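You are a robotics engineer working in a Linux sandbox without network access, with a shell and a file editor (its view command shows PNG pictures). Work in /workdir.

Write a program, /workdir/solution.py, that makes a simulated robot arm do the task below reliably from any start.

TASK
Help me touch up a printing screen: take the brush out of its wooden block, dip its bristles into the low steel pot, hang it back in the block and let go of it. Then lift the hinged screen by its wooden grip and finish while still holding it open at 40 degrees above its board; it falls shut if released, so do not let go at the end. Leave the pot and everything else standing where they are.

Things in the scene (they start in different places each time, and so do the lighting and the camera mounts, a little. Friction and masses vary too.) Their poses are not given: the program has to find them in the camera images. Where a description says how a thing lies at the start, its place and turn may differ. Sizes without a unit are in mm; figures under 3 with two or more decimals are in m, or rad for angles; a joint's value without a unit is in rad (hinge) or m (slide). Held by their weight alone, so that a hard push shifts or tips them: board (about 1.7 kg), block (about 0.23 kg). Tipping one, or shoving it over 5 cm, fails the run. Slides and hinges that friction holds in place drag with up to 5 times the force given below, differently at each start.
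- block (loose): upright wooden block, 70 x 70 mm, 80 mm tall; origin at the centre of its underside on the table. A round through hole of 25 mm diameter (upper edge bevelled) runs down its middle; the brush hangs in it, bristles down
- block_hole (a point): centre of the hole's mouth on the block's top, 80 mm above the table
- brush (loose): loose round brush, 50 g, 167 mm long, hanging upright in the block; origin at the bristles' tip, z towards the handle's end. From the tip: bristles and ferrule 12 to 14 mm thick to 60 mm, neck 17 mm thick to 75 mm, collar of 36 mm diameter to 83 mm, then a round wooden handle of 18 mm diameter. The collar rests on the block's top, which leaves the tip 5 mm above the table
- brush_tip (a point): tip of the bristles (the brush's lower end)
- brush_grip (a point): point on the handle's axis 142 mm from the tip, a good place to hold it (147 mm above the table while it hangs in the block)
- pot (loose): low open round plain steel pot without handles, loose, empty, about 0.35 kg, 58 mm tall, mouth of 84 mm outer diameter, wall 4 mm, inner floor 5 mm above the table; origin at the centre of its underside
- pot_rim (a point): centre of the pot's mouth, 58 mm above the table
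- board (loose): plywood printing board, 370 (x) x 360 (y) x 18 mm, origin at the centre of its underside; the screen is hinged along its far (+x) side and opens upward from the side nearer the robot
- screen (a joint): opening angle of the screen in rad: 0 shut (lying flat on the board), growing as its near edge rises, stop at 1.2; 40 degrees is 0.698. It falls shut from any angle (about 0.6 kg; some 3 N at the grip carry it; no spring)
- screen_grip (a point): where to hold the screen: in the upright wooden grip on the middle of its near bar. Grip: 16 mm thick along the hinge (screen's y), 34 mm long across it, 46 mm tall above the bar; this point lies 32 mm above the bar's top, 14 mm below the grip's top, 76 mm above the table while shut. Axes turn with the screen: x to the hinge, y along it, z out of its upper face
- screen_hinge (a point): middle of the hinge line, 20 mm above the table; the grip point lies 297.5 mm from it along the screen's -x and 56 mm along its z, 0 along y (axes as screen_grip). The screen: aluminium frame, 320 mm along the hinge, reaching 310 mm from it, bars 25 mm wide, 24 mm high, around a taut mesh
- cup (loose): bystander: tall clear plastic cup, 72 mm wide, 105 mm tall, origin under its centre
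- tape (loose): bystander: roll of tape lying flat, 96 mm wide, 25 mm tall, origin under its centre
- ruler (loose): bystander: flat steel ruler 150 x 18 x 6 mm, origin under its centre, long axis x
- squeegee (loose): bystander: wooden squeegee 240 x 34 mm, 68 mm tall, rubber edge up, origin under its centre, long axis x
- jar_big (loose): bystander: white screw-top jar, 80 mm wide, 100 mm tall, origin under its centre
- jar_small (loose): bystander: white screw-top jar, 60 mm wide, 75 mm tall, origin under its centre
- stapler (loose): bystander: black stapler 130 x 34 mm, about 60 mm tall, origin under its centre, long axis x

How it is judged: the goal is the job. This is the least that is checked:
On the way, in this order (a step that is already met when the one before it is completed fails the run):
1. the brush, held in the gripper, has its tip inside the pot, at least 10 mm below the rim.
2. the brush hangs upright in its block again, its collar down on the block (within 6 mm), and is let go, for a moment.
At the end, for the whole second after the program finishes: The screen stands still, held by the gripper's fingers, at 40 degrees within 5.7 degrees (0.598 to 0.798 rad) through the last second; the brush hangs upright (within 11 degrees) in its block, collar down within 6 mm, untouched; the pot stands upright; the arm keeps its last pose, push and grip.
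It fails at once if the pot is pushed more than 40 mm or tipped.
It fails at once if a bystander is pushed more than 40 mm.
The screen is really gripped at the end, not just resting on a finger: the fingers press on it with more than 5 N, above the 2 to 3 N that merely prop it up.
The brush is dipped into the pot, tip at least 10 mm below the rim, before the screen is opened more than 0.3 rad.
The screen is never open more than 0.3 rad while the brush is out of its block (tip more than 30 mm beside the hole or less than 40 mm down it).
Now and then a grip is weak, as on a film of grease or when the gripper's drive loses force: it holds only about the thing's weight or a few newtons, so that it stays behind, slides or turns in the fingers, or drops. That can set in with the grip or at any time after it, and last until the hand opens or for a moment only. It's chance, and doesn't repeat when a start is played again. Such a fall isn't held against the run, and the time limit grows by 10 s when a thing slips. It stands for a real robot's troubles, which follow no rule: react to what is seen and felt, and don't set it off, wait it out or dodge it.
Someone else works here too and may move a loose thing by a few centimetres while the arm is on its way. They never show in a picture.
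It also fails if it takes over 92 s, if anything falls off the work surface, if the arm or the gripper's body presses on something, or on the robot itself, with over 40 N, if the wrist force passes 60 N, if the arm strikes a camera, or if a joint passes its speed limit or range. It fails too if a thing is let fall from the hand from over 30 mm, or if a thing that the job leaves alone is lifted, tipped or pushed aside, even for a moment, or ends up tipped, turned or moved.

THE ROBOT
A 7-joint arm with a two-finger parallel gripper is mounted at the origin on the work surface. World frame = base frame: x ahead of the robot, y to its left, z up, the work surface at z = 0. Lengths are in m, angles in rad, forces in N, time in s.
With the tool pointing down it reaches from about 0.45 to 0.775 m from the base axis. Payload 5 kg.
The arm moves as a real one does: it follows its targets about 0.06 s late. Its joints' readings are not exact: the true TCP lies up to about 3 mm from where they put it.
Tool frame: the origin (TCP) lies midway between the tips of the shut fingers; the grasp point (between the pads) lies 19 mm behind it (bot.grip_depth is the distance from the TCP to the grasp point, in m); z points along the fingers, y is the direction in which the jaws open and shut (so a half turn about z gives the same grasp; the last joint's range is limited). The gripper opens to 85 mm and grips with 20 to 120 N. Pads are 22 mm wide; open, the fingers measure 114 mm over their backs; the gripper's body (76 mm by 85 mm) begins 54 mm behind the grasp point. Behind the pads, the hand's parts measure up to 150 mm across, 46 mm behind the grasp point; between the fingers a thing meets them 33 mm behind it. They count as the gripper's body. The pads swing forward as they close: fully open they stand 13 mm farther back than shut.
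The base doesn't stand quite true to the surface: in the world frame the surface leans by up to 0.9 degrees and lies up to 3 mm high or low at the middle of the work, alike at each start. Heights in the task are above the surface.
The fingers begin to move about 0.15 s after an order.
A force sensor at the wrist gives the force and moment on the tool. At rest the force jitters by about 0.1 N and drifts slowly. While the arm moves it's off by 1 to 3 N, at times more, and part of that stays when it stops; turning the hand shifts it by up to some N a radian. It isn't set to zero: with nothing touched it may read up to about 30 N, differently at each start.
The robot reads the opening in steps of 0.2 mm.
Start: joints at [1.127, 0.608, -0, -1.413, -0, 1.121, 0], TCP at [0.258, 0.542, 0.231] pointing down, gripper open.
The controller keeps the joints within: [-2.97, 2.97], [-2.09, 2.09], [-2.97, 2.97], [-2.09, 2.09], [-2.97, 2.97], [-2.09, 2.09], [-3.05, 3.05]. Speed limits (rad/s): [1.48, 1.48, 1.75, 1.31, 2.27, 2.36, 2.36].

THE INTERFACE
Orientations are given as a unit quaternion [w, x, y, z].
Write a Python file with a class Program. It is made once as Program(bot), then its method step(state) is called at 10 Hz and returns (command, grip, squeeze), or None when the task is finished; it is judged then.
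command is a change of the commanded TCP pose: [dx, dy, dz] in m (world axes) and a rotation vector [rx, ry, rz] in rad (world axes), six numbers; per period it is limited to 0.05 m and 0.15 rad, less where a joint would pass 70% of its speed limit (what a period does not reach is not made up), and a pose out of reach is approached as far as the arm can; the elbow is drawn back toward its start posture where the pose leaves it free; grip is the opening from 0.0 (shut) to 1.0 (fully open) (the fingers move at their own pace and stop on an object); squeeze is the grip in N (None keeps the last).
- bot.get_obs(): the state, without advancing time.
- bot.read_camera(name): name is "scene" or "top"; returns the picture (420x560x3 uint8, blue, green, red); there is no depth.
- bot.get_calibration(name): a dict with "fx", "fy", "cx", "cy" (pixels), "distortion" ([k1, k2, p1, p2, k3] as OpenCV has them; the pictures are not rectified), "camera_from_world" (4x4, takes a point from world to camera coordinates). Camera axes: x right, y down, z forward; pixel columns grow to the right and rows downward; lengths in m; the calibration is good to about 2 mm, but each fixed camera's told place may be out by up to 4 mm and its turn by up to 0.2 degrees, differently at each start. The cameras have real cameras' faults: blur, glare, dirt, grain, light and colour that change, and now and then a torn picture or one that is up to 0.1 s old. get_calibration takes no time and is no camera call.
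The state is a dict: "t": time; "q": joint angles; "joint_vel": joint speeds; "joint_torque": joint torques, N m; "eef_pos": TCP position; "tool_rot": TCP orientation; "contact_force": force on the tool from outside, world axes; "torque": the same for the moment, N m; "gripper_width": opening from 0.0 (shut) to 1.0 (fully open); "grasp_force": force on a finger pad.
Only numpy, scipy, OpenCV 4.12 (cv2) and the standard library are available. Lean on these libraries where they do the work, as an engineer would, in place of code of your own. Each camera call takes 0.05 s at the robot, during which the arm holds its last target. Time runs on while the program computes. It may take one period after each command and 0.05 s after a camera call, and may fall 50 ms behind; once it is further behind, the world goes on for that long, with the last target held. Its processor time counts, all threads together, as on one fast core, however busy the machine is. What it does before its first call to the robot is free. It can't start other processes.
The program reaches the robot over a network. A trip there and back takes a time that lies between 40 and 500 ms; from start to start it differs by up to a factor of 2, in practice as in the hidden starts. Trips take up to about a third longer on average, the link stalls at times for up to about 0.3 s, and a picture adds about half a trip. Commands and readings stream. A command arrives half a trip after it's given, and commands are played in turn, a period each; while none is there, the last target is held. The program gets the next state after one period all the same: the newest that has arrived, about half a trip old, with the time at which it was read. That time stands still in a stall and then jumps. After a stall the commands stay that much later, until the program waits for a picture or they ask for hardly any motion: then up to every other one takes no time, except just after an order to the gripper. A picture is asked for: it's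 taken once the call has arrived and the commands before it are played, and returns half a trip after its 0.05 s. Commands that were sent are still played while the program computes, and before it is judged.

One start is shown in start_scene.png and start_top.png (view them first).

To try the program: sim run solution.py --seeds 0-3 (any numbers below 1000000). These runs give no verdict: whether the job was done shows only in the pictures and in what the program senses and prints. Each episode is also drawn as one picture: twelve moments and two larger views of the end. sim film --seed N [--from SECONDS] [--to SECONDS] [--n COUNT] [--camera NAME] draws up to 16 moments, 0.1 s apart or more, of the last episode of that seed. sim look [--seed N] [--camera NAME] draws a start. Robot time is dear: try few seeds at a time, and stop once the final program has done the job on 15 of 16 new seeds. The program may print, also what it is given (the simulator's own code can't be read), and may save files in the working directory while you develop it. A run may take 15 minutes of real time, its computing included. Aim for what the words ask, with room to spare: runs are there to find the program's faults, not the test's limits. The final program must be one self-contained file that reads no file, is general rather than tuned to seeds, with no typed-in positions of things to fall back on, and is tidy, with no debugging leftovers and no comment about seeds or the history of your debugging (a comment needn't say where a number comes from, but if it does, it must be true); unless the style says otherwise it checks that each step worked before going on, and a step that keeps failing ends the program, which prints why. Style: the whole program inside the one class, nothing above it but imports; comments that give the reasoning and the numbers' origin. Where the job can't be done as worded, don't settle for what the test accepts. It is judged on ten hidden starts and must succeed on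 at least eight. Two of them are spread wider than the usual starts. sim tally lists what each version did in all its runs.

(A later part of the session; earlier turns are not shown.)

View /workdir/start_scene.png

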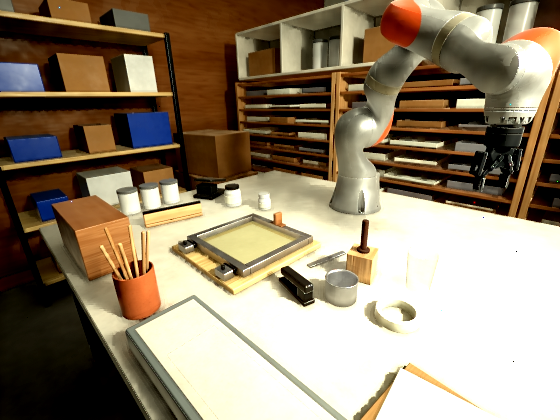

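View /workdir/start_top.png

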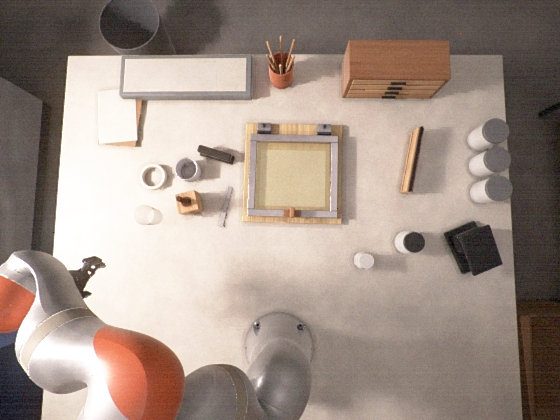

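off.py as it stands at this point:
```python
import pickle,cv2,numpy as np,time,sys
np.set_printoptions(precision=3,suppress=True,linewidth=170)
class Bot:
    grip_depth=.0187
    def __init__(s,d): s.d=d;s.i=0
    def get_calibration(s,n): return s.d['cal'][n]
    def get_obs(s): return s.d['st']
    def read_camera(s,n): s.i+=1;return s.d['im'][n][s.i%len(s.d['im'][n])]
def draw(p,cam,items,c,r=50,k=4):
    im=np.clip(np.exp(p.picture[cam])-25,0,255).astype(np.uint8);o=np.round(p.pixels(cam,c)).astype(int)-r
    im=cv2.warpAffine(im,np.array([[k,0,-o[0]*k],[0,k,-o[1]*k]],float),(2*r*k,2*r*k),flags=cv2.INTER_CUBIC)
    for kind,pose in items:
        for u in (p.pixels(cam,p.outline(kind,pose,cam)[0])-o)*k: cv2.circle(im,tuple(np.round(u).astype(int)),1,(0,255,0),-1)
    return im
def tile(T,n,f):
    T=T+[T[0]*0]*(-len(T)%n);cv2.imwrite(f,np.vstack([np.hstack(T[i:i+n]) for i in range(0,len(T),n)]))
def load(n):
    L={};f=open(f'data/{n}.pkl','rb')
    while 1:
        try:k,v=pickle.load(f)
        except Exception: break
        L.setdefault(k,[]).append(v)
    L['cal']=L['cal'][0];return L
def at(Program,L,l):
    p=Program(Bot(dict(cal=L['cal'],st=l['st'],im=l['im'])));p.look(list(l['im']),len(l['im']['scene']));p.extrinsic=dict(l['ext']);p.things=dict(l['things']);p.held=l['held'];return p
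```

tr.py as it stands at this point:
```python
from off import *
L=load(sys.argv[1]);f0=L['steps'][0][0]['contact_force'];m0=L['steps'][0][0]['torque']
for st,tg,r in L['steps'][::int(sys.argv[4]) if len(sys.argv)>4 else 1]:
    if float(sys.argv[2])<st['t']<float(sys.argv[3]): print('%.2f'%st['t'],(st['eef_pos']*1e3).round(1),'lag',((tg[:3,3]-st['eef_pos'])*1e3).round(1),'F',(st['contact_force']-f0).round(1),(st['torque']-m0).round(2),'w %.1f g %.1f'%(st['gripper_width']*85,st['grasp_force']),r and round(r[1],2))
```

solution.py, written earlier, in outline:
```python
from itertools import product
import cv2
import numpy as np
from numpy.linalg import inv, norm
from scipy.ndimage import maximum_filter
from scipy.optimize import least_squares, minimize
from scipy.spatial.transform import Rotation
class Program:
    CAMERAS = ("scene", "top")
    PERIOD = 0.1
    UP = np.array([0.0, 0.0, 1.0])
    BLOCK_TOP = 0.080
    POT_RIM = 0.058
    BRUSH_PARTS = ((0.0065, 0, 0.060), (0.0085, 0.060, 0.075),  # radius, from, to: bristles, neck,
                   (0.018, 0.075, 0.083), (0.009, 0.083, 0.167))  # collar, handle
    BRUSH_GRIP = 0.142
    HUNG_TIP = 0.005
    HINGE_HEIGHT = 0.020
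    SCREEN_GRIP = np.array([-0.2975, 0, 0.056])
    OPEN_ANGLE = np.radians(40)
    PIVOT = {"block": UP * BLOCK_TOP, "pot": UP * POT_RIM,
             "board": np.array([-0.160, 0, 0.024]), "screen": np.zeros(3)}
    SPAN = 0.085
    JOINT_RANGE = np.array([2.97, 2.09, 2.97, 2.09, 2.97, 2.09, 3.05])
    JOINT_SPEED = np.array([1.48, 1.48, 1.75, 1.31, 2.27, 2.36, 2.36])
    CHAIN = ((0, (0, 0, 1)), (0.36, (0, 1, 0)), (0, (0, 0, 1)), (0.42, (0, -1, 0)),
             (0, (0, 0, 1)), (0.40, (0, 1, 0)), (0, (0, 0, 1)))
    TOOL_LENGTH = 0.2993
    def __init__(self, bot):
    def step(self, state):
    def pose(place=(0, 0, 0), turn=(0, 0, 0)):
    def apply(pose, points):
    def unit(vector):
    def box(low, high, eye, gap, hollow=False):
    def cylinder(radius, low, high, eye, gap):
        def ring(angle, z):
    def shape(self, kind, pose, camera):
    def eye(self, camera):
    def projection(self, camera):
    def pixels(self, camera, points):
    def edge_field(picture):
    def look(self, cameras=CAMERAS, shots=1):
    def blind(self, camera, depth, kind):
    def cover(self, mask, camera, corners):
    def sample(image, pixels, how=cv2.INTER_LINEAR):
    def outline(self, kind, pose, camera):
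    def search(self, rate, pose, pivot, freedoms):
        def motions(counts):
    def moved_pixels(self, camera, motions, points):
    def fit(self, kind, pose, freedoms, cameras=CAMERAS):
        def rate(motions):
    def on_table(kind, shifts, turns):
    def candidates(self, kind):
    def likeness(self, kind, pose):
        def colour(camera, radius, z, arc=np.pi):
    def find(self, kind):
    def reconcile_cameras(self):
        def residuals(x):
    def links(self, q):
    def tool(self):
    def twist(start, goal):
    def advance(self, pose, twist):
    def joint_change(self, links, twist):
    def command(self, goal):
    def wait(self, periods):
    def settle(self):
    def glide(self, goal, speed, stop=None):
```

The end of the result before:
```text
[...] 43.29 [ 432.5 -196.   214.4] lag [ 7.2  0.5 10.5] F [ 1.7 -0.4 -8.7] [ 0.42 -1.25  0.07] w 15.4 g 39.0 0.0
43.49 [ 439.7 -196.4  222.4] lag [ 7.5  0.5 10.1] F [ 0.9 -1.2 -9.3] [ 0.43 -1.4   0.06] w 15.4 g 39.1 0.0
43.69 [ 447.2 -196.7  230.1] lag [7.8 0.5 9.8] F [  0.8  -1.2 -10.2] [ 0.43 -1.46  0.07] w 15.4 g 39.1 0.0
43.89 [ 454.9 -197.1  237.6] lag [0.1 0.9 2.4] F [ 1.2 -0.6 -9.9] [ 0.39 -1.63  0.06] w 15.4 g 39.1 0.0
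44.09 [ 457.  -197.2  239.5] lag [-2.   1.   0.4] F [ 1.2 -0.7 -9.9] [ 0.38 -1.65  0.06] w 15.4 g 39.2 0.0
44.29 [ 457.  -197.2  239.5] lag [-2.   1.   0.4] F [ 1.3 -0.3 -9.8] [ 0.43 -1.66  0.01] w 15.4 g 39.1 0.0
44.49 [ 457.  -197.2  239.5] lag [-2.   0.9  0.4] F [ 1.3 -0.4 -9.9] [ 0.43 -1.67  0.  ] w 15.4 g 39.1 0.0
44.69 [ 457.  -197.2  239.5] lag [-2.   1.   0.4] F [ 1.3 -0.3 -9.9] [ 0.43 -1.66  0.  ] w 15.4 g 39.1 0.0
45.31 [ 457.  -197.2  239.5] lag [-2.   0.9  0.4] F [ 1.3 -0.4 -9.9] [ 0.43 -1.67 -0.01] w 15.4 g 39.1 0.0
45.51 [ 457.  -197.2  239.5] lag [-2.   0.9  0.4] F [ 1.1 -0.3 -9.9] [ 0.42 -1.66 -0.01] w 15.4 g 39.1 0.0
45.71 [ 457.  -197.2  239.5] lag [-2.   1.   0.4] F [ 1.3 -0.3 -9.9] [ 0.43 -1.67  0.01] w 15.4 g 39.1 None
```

```bash
cd /workdir; cat > t3.py <<'E'
from off import *
from solution import Program
T=[]
for n in('r3','r4'):
    L=load(n)
    for i in(3,4,5,6,7,8,9,14):
        l=L['looks'][i];p=at(Program,L,l)
        T.append(draw(p,'scene',[],l['st']['eef_pos']-[0,0,.06],56))
    print(np.abs([s[0]['q'] for s in L['steps']]).max(0),L['steps'][-1][0]['q'])
tile(T,4,'pics/a.png')
E
python3 t3.py; python3 tr.py r4 31.5 60 6
```

View /workdir/pics/a.png

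```text
[1.452 1.003 1.206 2.094 0.946 1.968 3.048] [-0.713  1.003  0.83  -1.141 -0.628  1.968 -3.023]
[1.127 0.971 0.105 2.002 0.076 1.938 2.98 ] [-0.254  0.971  0.072 -0.923  0.049  1.938 -2.976]
31.75 [438.8 -59.7  59.4] lag [-0.  0.  0.] F [ 1.1 -0.  -0.3] [-0.06  0.01  0.13] w 60.0 g 0.0 0.0
32.35 [438.9 -59.7  59.6] lag [-0.1 -0.  -0.1] F [-0.7  0.1  7.4] [0.33 0.18 0.5 ] w 15.3 g 41.4 0.0
32.95 [438.9 -59.7  59.6] lag [ 1.4 -0.6 10.5] F [-0.6  0.2  7.3] [0.33 0.18 0.5 ] w 15.3 g 41.4 0.0
33.55 [444.2 -61.7  89.1] lag [ 2.7 -1.1 12.4] F [ 4.1  0.2 -4.8] [ 0.07 -0.98  0.46] w 15.3 g 39.7 0.0
34.15 [452.7 -64.8 120. ] lag [ 3.9 -1.6 12. ] F [ 4.1 -0.5 -5.6] [-0.01 -1.17  0.39] w 15.3 g 39.6 0.0
34.75 [464.2 -69.1 149.7] lag [ 5.1 -2.  11.5] F [ 4.1 -0.4 -6.1] [-0.1  -1.35  0.34] w 15.3 g 39.4 0.0
35.35 [478.7 -74.5 177.9] lag [ 6.3 -2.4 10.9] F [ 3.6 -1.1 -7.1] [-0.21 -1.52  0.3 ] w 15.3 g 39.4 0.0
35.95 [495.9 -81.  204.3] lag [ 7.3 -2.7 10.1] F [ 4.  -2.  -6.6] [-0.29 -1.69  0.28] w 15.3 g 39.3 0.0
36.55 [515.7 -88.3 228.5] lag [ 8.3 -3.1  9.3] F [ 3.3 -1.  -7.4] [-0.42 -1.86  0.28] w 15.3 g 39.3 0.0
37.52 [527.8 -92.9 241.1] lag [-0.2  0.1  0.4] F [ 3.1 -1.2 -8.1] [-0.49 -1.93  0.3 ] w 15.3 g 39.3 0.0
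```

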